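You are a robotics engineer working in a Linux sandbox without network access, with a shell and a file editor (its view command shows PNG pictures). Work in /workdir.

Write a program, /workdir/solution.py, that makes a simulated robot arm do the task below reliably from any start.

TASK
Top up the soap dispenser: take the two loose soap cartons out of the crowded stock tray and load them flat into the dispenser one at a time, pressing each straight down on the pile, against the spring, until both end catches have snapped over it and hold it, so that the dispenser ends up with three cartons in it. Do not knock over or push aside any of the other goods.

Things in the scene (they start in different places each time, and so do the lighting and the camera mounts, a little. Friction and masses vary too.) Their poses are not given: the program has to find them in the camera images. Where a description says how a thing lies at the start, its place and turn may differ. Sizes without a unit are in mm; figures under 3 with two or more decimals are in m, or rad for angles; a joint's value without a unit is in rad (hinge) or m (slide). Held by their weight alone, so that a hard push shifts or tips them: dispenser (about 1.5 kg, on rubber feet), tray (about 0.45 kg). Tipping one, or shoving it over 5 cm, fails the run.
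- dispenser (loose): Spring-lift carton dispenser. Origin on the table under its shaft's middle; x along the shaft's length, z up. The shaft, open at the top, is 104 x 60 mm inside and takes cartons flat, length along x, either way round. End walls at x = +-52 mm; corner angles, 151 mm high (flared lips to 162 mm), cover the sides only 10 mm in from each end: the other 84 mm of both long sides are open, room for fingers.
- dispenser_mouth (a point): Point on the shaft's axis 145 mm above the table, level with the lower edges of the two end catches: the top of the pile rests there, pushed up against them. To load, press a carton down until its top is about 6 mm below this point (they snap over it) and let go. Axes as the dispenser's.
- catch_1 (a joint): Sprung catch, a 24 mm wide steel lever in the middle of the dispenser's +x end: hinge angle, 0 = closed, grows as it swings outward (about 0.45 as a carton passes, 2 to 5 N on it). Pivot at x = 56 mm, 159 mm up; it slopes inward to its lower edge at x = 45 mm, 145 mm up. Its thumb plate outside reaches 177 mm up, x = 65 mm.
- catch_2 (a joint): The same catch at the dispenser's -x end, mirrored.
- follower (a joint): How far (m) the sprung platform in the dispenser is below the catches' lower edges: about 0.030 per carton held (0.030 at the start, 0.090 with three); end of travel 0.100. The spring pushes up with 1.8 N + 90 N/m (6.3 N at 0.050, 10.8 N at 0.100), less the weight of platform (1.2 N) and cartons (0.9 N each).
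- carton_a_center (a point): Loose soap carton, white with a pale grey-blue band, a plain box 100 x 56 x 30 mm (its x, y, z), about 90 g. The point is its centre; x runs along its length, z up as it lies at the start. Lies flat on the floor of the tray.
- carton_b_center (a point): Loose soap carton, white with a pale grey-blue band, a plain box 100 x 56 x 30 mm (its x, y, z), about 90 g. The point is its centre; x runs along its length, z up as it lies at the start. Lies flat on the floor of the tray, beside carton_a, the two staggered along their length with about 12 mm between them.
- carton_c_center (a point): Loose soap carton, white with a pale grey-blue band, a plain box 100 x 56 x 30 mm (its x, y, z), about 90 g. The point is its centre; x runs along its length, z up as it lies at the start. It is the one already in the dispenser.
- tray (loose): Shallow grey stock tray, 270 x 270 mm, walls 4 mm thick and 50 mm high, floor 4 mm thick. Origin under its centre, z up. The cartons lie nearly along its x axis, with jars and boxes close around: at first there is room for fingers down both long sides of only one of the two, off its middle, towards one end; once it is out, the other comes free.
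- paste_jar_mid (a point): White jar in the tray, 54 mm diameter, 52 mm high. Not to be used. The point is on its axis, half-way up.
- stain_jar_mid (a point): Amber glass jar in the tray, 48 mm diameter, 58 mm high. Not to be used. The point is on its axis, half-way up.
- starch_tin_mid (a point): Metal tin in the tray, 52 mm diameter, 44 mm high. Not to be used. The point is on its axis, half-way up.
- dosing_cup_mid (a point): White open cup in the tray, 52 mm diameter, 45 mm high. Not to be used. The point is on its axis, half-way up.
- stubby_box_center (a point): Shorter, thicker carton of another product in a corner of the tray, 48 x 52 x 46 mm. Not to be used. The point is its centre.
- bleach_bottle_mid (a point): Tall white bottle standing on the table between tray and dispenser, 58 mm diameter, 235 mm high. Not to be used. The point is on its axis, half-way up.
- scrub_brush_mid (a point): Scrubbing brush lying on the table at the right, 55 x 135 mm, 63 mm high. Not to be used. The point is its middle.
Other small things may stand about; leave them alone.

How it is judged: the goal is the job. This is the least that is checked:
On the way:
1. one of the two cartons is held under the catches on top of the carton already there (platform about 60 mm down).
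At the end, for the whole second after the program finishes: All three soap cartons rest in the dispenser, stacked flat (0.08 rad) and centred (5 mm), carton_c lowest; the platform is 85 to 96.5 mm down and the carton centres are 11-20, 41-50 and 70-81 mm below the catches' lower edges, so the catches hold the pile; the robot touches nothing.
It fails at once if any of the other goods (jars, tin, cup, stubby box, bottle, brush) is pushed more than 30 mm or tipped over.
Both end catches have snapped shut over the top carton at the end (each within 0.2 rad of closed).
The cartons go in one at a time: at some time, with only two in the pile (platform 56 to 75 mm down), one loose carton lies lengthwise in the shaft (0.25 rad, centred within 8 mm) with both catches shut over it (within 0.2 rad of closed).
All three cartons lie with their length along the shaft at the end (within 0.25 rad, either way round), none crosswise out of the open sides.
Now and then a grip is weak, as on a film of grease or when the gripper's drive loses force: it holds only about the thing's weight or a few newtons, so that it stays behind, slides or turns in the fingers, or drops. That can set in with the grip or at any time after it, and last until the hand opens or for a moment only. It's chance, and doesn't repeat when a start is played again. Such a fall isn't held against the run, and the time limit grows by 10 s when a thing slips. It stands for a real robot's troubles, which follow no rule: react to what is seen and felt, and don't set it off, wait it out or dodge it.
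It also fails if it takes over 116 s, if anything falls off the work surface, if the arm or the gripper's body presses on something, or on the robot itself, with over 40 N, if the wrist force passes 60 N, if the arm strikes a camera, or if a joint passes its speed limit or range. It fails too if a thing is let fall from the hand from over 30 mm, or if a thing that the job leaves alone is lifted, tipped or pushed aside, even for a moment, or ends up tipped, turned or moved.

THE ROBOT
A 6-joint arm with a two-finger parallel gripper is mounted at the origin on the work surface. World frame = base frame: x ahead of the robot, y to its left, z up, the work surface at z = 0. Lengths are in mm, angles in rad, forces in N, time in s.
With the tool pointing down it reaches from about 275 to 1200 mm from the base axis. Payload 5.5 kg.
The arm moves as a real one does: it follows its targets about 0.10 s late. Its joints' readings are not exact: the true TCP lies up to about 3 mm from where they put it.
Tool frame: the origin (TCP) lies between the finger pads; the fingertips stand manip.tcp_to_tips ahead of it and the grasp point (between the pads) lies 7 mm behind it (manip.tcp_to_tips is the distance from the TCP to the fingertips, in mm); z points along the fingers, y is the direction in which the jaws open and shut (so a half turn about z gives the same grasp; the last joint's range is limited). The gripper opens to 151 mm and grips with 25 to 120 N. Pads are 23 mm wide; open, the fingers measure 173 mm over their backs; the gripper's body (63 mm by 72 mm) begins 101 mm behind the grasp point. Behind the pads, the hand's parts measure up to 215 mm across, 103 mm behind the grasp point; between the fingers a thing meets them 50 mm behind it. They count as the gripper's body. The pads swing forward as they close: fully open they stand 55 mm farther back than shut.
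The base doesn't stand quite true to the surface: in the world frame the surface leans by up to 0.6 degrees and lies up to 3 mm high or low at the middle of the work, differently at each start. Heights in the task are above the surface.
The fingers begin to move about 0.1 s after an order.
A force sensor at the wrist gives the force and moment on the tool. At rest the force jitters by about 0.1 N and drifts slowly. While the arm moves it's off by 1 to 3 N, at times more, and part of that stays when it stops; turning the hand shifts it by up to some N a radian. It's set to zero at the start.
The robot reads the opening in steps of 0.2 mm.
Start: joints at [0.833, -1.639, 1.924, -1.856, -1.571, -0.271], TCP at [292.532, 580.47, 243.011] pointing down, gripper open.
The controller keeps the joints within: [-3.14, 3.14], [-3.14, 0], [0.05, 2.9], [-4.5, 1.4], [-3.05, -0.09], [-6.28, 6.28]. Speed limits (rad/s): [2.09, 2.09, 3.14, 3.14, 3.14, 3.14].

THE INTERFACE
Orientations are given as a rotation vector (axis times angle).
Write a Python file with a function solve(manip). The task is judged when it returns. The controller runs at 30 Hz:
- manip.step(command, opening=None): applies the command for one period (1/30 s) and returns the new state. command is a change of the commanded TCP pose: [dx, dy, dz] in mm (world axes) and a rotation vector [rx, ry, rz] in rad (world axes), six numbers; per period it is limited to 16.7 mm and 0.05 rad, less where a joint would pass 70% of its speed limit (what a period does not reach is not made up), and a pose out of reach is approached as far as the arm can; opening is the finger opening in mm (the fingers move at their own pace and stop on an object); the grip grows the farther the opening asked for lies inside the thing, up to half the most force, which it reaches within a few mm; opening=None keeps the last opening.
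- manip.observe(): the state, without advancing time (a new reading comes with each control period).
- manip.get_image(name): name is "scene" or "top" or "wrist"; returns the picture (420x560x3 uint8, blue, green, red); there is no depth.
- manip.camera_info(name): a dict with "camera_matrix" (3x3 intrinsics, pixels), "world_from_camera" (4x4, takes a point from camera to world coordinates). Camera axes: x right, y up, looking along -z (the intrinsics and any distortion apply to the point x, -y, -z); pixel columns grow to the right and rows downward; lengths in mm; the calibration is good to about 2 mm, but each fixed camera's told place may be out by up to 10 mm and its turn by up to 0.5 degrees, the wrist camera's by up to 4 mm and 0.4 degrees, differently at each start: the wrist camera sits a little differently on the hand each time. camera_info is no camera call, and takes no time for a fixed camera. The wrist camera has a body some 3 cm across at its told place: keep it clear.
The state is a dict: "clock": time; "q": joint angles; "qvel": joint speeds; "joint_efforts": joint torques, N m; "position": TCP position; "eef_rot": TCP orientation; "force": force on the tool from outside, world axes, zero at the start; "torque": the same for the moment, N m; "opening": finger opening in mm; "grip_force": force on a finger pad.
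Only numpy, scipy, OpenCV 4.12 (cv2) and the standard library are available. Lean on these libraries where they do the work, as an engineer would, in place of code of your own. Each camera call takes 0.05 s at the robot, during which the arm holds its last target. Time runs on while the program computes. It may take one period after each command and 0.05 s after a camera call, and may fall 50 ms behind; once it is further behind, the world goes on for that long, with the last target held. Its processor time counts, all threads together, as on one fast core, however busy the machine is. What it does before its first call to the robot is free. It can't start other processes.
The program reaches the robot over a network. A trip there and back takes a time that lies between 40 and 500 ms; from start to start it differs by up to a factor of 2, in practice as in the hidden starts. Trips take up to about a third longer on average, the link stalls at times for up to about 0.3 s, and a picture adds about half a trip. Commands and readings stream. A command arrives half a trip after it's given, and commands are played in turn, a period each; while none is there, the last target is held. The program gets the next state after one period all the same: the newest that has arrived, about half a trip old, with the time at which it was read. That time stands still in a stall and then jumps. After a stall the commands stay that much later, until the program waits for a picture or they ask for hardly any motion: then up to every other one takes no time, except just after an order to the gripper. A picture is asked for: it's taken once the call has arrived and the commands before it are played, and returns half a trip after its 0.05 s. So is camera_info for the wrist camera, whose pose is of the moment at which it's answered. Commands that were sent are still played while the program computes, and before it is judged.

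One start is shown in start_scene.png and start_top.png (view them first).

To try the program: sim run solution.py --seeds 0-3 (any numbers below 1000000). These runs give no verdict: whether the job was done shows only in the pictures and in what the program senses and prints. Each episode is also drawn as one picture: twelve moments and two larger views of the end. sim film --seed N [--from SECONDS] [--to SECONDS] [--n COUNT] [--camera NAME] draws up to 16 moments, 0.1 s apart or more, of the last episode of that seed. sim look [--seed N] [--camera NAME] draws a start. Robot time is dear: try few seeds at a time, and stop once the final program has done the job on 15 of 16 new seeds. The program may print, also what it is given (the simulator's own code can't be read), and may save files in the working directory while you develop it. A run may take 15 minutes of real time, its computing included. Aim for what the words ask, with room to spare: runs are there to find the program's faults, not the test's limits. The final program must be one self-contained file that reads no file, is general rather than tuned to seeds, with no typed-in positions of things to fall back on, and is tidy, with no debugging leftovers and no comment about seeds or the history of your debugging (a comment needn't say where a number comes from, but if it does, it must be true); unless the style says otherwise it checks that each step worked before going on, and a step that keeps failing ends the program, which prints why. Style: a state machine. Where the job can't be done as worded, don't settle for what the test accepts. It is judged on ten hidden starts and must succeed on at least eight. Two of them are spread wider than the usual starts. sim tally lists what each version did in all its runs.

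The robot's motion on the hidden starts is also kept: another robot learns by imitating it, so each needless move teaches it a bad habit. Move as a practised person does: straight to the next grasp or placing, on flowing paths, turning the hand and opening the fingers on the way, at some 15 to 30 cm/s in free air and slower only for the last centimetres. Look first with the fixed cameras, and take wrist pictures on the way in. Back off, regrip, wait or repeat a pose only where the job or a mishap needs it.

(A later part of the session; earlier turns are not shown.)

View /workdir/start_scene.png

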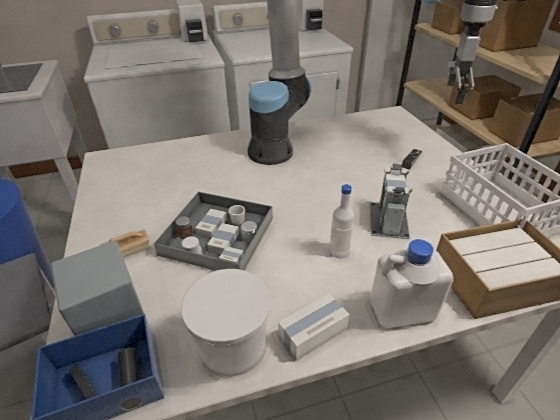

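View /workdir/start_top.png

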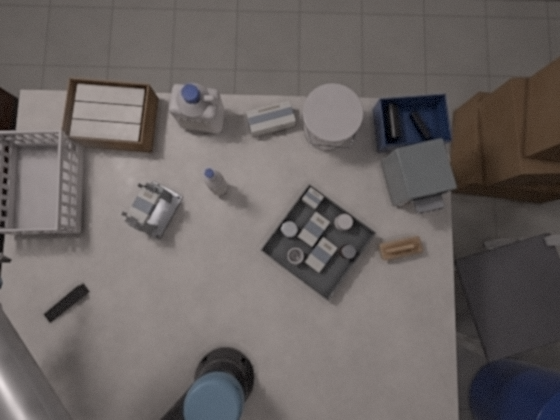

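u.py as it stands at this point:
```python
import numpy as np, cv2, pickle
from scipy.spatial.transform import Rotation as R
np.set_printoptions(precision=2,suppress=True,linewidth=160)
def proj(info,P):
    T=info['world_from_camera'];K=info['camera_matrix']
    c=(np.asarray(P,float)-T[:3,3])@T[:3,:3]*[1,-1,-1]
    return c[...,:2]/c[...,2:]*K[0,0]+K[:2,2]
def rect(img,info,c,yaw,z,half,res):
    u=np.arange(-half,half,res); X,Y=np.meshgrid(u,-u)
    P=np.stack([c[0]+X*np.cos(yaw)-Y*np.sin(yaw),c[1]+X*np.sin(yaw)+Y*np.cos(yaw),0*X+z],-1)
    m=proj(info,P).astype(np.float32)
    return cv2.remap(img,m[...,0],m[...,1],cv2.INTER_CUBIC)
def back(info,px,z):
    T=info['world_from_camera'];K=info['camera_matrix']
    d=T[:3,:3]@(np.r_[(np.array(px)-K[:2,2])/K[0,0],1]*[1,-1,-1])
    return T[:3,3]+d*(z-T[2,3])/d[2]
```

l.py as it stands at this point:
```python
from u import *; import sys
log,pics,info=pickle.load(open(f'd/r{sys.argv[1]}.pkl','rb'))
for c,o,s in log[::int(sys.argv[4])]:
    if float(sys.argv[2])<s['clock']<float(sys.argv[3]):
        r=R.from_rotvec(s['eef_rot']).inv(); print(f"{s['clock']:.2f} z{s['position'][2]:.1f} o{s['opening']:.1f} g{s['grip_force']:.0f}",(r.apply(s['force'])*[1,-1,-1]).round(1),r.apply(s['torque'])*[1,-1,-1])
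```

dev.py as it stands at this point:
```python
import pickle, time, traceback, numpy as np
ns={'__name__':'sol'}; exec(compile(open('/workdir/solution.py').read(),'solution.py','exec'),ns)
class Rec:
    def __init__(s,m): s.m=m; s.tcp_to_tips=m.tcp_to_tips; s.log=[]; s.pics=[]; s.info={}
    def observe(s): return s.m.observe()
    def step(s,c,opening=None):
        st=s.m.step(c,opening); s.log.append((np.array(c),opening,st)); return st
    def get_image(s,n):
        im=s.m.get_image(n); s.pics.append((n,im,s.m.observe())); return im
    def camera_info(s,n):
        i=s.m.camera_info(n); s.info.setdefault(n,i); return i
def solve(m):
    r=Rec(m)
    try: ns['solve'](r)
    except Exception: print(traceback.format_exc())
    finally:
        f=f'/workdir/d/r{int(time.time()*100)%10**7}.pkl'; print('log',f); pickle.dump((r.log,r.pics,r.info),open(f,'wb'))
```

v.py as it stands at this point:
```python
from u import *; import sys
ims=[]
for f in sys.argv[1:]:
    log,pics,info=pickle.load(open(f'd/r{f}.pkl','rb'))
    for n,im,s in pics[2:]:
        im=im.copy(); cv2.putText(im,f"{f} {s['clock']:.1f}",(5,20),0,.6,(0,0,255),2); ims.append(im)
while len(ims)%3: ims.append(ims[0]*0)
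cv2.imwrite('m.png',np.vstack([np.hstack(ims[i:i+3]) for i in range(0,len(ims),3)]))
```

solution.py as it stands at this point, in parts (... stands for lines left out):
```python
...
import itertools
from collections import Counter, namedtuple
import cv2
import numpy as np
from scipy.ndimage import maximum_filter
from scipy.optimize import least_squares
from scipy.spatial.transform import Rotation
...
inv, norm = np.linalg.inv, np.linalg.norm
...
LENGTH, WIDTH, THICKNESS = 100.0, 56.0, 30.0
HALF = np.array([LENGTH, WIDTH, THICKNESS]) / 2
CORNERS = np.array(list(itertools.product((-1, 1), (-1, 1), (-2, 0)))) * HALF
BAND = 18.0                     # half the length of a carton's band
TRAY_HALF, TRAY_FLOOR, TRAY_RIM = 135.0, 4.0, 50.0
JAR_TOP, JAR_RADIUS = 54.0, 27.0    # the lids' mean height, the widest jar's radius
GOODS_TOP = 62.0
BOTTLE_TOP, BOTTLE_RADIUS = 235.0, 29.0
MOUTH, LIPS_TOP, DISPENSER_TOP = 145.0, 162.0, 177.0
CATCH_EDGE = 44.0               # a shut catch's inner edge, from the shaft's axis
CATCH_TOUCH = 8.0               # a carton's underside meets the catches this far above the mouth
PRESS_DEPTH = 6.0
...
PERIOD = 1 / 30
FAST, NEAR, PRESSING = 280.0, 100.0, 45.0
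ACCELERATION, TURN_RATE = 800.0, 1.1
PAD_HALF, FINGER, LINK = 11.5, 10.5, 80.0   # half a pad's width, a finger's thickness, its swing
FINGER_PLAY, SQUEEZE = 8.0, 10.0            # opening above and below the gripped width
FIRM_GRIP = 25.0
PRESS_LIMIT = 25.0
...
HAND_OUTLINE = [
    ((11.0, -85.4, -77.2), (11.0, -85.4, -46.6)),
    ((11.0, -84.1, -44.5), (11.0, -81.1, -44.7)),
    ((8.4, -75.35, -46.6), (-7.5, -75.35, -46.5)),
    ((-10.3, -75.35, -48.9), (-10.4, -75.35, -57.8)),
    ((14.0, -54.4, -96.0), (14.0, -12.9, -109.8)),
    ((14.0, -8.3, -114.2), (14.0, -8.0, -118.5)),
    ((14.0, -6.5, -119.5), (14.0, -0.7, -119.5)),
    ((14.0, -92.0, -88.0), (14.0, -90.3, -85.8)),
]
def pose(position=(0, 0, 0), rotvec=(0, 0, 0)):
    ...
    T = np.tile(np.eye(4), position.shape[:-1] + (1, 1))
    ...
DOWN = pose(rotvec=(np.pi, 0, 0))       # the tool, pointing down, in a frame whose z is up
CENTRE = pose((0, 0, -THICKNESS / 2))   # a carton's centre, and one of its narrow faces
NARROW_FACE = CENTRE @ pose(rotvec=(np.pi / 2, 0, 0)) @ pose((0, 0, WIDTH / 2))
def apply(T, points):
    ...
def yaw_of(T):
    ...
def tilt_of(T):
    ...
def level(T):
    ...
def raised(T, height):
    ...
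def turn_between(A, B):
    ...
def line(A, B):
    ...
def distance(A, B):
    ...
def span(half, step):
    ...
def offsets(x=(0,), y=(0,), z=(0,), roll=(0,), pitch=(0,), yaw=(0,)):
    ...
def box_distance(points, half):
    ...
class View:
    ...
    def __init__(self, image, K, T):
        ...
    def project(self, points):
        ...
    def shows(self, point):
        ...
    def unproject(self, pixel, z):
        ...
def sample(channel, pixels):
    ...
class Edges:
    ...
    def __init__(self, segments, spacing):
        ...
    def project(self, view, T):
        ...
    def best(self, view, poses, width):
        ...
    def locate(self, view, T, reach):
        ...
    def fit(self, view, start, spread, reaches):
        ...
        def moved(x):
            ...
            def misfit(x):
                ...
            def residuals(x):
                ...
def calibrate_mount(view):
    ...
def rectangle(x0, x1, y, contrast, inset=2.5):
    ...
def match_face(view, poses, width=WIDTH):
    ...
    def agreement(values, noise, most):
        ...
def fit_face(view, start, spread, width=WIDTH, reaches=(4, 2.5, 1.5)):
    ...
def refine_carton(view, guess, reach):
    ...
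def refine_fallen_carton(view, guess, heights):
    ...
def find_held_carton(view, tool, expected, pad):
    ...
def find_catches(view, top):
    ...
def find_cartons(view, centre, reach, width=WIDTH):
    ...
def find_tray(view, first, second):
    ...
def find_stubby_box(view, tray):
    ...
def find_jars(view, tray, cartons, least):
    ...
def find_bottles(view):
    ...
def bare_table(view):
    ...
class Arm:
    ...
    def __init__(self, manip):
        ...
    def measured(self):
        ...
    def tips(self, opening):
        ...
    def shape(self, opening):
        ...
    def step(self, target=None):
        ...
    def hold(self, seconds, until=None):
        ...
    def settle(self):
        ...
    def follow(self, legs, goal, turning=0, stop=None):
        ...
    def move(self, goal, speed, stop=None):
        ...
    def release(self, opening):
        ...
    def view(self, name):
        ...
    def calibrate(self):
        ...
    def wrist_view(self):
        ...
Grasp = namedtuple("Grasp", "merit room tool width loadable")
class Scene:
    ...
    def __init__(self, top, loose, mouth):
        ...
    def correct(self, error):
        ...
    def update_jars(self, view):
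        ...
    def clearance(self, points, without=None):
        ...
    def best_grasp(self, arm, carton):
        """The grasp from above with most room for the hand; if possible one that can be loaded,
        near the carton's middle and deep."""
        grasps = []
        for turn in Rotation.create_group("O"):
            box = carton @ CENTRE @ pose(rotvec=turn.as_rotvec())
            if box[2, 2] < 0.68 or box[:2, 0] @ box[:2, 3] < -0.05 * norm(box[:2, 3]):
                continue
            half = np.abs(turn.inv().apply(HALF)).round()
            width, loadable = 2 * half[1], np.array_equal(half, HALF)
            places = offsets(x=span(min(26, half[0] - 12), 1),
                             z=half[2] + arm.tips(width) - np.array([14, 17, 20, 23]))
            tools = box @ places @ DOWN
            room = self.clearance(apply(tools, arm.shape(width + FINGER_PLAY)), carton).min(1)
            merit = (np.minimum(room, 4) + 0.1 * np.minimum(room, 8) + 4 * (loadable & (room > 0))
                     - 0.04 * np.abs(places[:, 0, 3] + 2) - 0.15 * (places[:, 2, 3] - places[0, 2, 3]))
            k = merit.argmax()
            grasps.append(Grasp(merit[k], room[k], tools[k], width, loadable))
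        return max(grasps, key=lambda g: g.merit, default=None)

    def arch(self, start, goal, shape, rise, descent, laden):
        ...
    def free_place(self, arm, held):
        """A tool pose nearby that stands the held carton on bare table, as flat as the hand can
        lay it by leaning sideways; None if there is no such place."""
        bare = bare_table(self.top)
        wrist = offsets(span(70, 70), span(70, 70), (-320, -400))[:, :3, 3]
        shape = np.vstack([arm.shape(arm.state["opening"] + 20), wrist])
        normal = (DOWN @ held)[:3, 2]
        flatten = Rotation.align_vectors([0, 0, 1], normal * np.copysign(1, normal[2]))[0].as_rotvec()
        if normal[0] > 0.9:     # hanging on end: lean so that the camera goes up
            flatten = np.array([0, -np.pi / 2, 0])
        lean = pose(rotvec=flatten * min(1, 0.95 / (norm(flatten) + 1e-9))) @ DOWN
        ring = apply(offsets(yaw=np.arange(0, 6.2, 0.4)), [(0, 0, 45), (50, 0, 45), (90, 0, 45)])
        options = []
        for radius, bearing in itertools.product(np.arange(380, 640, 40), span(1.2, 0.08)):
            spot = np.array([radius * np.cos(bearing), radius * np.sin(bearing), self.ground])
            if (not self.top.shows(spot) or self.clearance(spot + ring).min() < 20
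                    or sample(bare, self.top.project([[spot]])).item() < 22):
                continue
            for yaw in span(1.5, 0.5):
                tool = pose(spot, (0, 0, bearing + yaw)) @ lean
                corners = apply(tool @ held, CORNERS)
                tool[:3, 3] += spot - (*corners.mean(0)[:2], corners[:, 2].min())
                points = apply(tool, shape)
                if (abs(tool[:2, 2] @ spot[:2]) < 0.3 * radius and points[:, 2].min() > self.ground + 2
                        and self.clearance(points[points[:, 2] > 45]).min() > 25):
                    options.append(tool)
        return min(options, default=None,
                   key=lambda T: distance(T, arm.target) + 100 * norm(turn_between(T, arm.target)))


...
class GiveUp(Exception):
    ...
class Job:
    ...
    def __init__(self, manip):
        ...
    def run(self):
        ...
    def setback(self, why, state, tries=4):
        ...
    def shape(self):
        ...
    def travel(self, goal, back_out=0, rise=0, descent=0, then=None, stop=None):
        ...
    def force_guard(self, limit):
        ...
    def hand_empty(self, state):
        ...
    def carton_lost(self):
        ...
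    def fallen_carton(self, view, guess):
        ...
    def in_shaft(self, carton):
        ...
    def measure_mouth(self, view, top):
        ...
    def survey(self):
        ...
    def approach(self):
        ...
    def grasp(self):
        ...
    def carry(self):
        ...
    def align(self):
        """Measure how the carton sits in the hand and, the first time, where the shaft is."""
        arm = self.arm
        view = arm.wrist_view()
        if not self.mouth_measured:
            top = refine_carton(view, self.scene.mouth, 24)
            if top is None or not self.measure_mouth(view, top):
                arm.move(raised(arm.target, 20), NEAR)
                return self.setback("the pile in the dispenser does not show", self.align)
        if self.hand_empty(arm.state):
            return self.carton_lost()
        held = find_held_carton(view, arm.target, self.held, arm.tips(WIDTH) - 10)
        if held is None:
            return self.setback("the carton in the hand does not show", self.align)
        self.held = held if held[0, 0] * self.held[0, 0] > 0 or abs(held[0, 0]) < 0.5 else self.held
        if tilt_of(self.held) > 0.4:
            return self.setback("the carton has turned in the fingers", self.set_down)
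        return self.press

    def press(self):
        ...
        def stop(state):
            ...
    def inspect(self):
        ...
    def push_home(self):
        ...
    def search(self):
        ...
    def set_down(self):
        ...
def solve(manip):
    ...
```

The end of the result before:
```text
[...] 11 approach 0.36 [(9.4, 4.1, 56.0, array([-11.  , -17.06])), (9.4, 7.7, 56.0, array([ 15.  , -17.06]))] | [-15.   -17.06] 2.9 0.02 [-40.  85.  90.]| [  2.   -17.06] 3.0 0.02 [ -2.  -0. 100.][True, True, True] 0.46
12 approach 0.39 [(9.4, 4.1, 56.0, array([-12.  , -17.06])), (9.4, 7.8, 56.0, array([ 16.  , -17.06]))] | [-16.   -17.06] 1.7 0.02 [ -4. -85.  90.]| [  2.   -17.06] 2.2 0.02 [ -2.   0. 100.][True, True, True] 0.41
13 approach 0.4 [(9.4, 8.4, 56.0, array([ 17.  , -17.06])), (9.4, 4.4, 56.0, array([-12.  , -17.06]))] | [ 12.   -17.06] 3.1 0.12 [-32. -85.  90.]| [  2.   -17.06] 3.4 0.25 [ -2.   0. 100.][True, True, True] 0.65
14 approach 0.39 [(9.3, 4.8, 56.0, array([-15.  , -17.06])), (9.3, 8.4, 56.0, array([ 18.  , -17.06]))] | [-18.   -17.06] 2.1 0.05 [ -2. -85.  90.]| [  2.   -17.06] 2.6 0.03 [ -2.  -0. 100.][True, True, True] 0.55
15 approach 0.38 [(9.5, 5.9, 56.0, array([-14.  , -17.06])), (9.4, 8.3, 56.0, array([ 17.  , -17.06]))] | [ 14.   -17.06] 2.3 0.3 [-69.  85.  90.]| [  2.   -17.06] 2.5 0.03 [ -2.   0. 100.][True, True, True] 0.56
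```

```bash
cd /workdir; cat > ed.py <<'E'
def sub(*pairs):
    s=open('/workdir/solution.py').read()
    for a,b in zip(pairs[::2],pairs[1::2]):
        if isinstance(a,tuple): i=s.index(a[0]); s=s[:i]+b+s[s.index(a[1],i):]
        else:
            assert s.count(a)==1,(s.count(a),a); s=s.replace(a,b)
    open('/workdir/solution.py','w').write(s)
E
rm p1.py p2.py p3.py; python3 - <<'E'
from ed import sub
sub("self.held = held if held[0, 0] * self.held[0, 0] > 0 or abs(held[0, 0]) < 0.5 else self.held","self.held = held",
("        if normal[0] > 0.9","        lean = pose"),"",
"0.1 * np.minimum(room, 8)","0.2 * np.minimum(room, 8)")
E
python3 - <<'E'
s=open('/workdir/dev.py').read()
s=s.replace("def solve(m):","""np.set_printoptions(precision=1,suppress=True,linewidth=150)
fmt=lambda T:None if T is None else (T[:3,3],ns['Rotation'].from_matrix(T[:3,:3]).as_euler('xyz',degrees=True))
def trace(o,name,f):
    g=o[name] if isinstance(o,dict) else getattr(o,name)
    def w(*a,**k):
        r=g(*a,**k); print('            .',name,str(f(r)).replace('array','')); return r
    o.__setitem__(name,w) if isinstance(o,dict) else setattr(o,name,w)
trace(ns,'refine_carton',fmt); trace(ns,'find_held_carton',fmt); trace(ns,'find_catches',lambda r:np.array(r)); trace(ns['Job'],'fallen_carton',fmt)
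def solve(m):""")
open('/workdir/dev.py','w').write(s)
E
sim run dev.py --seeds 0-3
```

```text
seed 0: ran (26.87 s, 1.3 s of it while the program computed)
  peaks (forces smoothed over 0.04 s; joint_speed as a share of its limit): {'wrist_N': 15.67, 'joint_speed': 0.33}
  printed:
      0.0 s  survey
      0.0 s  approach
                . refine_carton (([542.9, 228. ,  42.3]), ([ 0. ,  0. , 25.6]))
                . refine_carton (([566.3, 313.4,  41.5]), ([ 0. ,  0. , 25.9]))
      4.2 s  grasp
      5.9 s  carry
      8.4 s  align
                . refine_carton (([ 520.8, -198.3,  147.7]), ([  0. ,   0. , -33.8]))
                . find_catches [ 43.4 -44. ]
                . find_held_carton (([  6.5,  -0.4, -12.1]), ([-180. ,   -0.5,    0.1]))
      9.0 s  press
     11.7 s  inspect
                . refine_carton (([ 521.9, -198.7,  149.4]), ([  0. ,   0. , -33.9]))
                . find_catches None
     13.1 s  approach
                . refine_carton (([566.7, 313.6,  42.1]), ([ 0. ,  0. , 25.8]))
     16.2 s  grasp
     18.0 s  carry
     21.0 s  align
                . find_held_carton (([  1.6,   0.2, -15.8]), ([179.7,   0.3,  -0.2]))
     21.6 s  press
     24.0 s  inspect
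                . refine_carton (([ 522.5, -197.9,  149. ]), ([  0. ,   0. , -33.9]))
                . find_catches [ 43.8 -45.6]
    Both cartons are loaded and held by the catches.
    log /workdir/d/r1699631.pkl
seed 1: ran (14.93 s, 1.15 s of it while the program computed)
  peaks (forces smoothed over 0.04 s; joint_speed as a share of its limit): {'wrist_N': 15.96, 'joint_speed': 0.36}
  printed:
      0.0 s  survey
      0.0 s  approach
                . refine_carton (([ 480.8, -154.4,   36.4]), ([0. , 0. , 8.5]))
                . refine_carton (([ 445.8, -231.2,   37.2]), ([0. , 0. , 9.4]))
      5.6 s  grasp
      7.5 s  carry
      9.4 s  align
                . refine_carton (([627.3, 158.8, 147.2]), ([ 0. ,  0. , 30.9]))
                . find_catches [ 45.8 -43.6]
                . find_held_carton None
             the carton in the hand does not show
     10.1 s  align
                . find_held_carton None
             the carton in the hand does not show
     10.9 s  align
                . find_held_carton None
             the carton in the hand does not show
     11.7 s  align
                . find_held_carton None
             the carton in the hand does not show
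     12.5 s  align
                . find_held_carton None
    Stopped: the carton in the hand does not show.
    log /workdir/d/r1698844.pkl
seed 2: ran (12.78 s, 1.23 s of it while the program computed)
  peaks (forces smoothed over 0.04 s; joint_speed as a share of its limit): {'wrist_N': 12.97, 'joint_speed': 0.24}
  printed:
      0.0 s  survey
      0.0 s  approach
                . refine_carton (([572. , 307.9,  40.8]), ([  0. ,   0. , -15.5]))
                . refine_carton (([502.2, 258.5,  40.1]), ([  0.,   0., -18.]))
      3.9 s  grasp
      5.6 s  carry
      8.0 s  align
                . refine_carton (([ 617. , -193.6,  146.9]), ([  0. ,   0. , -28.3]))
                . find_catches [ 43.7 -44.5]
                . find_held_carton None
             the carton in the hand does not show
      8.6 s  align
                . find_held_carton None
             the carton in the hand does not show
      9.3 s  align
                . find_held_carton None
             the carton in the hand does not show
      9.9 s  align
                . find_held_carton None
             the carton in the hand does not show
     10.6 s  align
                . find_held_carton None
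    Stopped: the carton in the hand does not show.
    log /workdir/d/r1698693.pkl
seed 3: ran (42.13 s, 4.42 s of it while the program computed)
  peaks (forces smoothed over 0.04 s; joint_speed as a share of its limit): {'wrist_N': 29.54, 'joint_speed': 0.38}
  printed:
      0.0 s  survey
      0.0 s  approach
                . refine_carton (([ 443.6, -111.3,   36. ]), ([ 0. ,  0. , -1.9]))
                . refine_carton (([ 391.4, -177.3,   31.8]), ([ 0. ,  0. , -2.4]))
      5.0 s  grasp
      6.8 s  carry
      9.0 s  align
                . refine_carton (([521.2, 355.9, 146.1]), ([0. , 0. , 5.1]))
                . find_catches [ 43.4 -46.6]
                . find_held_carton (([-18.4,   0.9, -17. ]), ([180. ,   2.1,  -0.1]))
      9.5 s  press
     11.8 s  inspect
                . refine_carton None
                . fallen_carton (([518.7, 356.5, 185.2]), ([0.8, 6. , 6.1]))
             the catches do not hold the carton
     13.2 s  push_home
     15.6 s  inspect
                . refine_carton None
                . fallen_carton None
             the top of the pile does not show
     16.8 s  inspect
                . refine_carton None
                . fallen_carton (([512.2, 380.5, 146.1]), ([-66.4,  18.1,   6.3]))
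             the carton lies askew on the dispenser
     19.0 s  approach
                . refine_carton (([ 392.3, -177. ,   33.6]), ([ 0. ,  0. , -2.5]))
     23.0 s  grasp
     24.8 s  carry
     27.6 s  align
                . find_held_carton (([  1.7,   0.5, -14.9]), ([179.8,   0.9,  -0.2]))
     28.1 s  press
     30.3 s  inspect
                . refine_carton (([518.1, 355.3, 147.3]), ([0. , 0. , 5.4]))
                . find_catches [ 41.7 -46. ]
     31.8 s  approach
                . fallen_carton (([518.6, 355.3, 146.8]), ([ 2.7, -1.3,  5.4]))
     33.0 s  grasp
     35.5 s  carry
     36.4 s  align
                . find_held_carton (([  1.8,   0.4, -15.7]), ([178.1,  -0.7,  -0. ]))
     37.0 s  press
     39.3 s  inspect
                . refine_carton (([515.8, 353.3, 147.5]), ([0. , 0. , 5.6]))
                . find_catches None
    Both cartons are loaded and held by the catches.
    log /workdir/d/r1700852.pkl
seed 0 drawn, picture: /workdir/pics/film_24_0.png
seed 1 drawn, picture: /workdir/pics/film_24_1.png
seed 2 drawn, picture: /workdir/pics/film_24_2.png
seed 3 drawn, picture: /workdir/pics/film_24_3.png
4 run
```

```bash
cd /workdir; cat > v.py <<'E'
from u import *; import sys
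ims=[]
for a in sys.argv[1:]:
    f,*ks=a.split(':'); log,pics,info=pickle.load(open(f'd/r{f}.pkl','rb'))
    for k in (map(int,ks[0].split(',')) if ks else range(2,len(pics))):
        n,im,s=pics[k]; im=im.copy(); cv2.putText(im,f"{f}:{k} {s['clock']:.1f}",(5,20),0,.6,(0,0,255),2); ims.append(im)
while len(ims)%3: ims.append(ims[0]*0)
cv2.imwrite('m.png',np.vstack([np.hstack(ims[i:i+3]) for i in range(0,len(ims),3)]))
E
python3 v.py 1699631:2,3,4 1698844:2,3 1698693:3 1700852:2,3,4,5,9,12; python3 l.py 1700852 10 11.9 2;  python3 l.py 1700852 14 15.8 3
```

View /workdir/m.png

```text
10.04 z237.0 o53.6 g63 [ 0.1 -1.9 -1.4] [-0.19 -0.   -0.03]
10.11 z237.7 o53.6 g63 [-0.1 -2.1 -1.5] [-0.23  0.01  0.  ]
10.18 z239.1 o53.6 g63 [-0.8 -2.7 -1.1] [-0.28  0.03 -0.02]
10.24 z240.8 o53.6 g63 [ 0.6 -4.1 -0.7] [-0.29  0.05 -0.01]
10.31 z242.2 o53.6 g63 [-1.7 -3.8  0.5] [-0.24  0.04 -0.01]
10.38 z241.6 o53.6 g63 [-0.1  0.7  0.5] [ 0.08 -0.06 -0.01]
10.44 z238.2 o53.6 g63 [-1.3 -1.2 -1.1] [ 0.18 -0.1  -0.01]
10.51 z232.0 o53.6 g63 [-0.6  0.6  0.7] [ 0.15 -0.12 -0.01]
10.57 z223.1 o53.6 g63 [ 0.5 -0.3 -0.4] [ 0.17 -0.14 -0.01]
10.63 z213.1 o53.6 g63 [-0.  -0.5 -1.6] [ 0.22 -0.21 -0.01]
10.71 z199.5 o53.6 g63 [ 1.8 -0.3 -2.9] [ 0.15 -0.18 -0.02]
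10.78 z190.2 o53.6 g63 [ 0.2 -0.5 -3.9] [ 0.06 -0.22 -0.02]
10.83 z184.5 o53.6 g63 [-0.2 -0.4 -2.4] [ 0.   -0.17 -0.01]
10.91 z180.2 o53.6 g63 [ 0.2 -1.6 -1. ] [-0.02 -0.14 -0.03]
10.97 z177.2 o53.6 g63 [ 0.7 -1.5 -0.8] [ 0.01 -0.15 -0.01]
11.04 z174.3 o53.8 g63 [ 1.2 -1.2  1.5] [-0.05 -0.49 -0.02]
11.11 z171.9 o53.8 g64 [ 5.1 -1.6  8.7] [-0.16 -1.49  0.03]
11.18 z169.7 o53.8 g64 [ 8.2 -1.3 12.6] [-0.16 -2.37  0.03]
11.24 z167.0 o53.8 g64 [ 4.5 -0.8  6.5] [ 0.   -1.63  0.  ]
11.31 z164.0 o53.8 g65 [ 5.5 -2.  19.2] [-0.46 -1.01  0.1 ]
11.38 z161.5 o53.8 g65 [ 7.9 -1.  20.9] [ 0.02 -1.93 -0.03]
11.44 z158.9 o53.8 g66 [ 9.3 -0.7 22. ] [ 0.02 -2.67  0.  ]
11.51 z156.2 o53.8 g67 [11.5 -0.2 22. ] [ 0.23 -3.36  0.  ]
11.57 z153.3 o53.8 g68 [12.3 -1.6 23.2] [-0.13 -3.67 -0.01]
11.64 z150.5 o53.8 g69 [13.3 -1.8 23.9] [-0.14 -3.88  0.02]
11.71 z147.6 o53.8 g70 [13.2 -0.7 26.4] [ 0.14 -3.86  0.02]
11.78 z144.9 o53.8 g70 [13.9 -1.4 23.5] [ 0.16 -4.32 -0.02]
11.84 z143.6 o53.8 g71 [13.6 -1.  26.1] [ 0.05 -3.91  0.  ]
14.07 z251.1 o72.1 g0 [ 0.2 -1.3 -0.3] [-0.03 -0.   -0.04]
14.17 z251.1 o72.1 g0 [ 0.2 -1.3 -0.3] [-0.01 -0.01 -0.01]
14.27 z251.1 o72.1 g0 [ 0.1 -1.2 -0.2] [-0.02 -0.   -0.02]
14.38 z251.1 o57.8 g0 [ 0.2 -1.2 -0.4] [-0.02 -0.   -0.03]
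14.47 z250.8 o41.7 g0 [ 0.3 -1.4  0.4] [-0.02 -0.01 -0.02]
14.57 z246.4 o25.7 g0 [ 0.3 -2.   1.4] [-0.02 -0.01 -0.02]
14.68 z234.3 o20.1 g0 [ 0.2 -2.6  0.6] [-0.02 -0.02 -0.01]
14.78 z217.9 o19.9 g0 [ 0.3 -1.2 -0.9] [-0.01 -0.   -0.01]
14.88 z206.8 o19.9 g0 [-0.1 -1.7 -1.2] [-0.03  0.01 -0.02]
14.97 z201.2 o19.9 g0 [ 0.1 -1.1 -0.3] [-0.01 -0.   -0.03]
15.07 z196.8 o19.9 g0 [-0.2 -1.9  0.1] [-0.02 -0.    0.01]
15.18 z192.9 o19.9 g5 [ 4.7 -1.9  9.8] [-0.31 -1.55  0.  ]
15.28 z189.4 o20.1 g6 [ 7.  -2.2 11.7] [-0.33 -2.79 -0.02]
15.38 z184.8 o20.1 g7 [ 9.1 -1.8 13.5] [-0.35 -3.22 -0.01]
15.47 z181.3 o20.1 g11 [12.6 -2.8 19.2] [-0.72 -4.68 -0.02]
15.57 z177.6 o20.1 g13 [16.9 -3.2 22.2] [-0.76 -6.4   0.02]
15.68 z173.4 o20.1 g12 [16.7 -2.7 19.4] [-0.71 -6.    0.03]
15.78 z168.7 o20.1 g13 [17.1 -2.9 19.7] [-0.67 -6.31  0.02]
```

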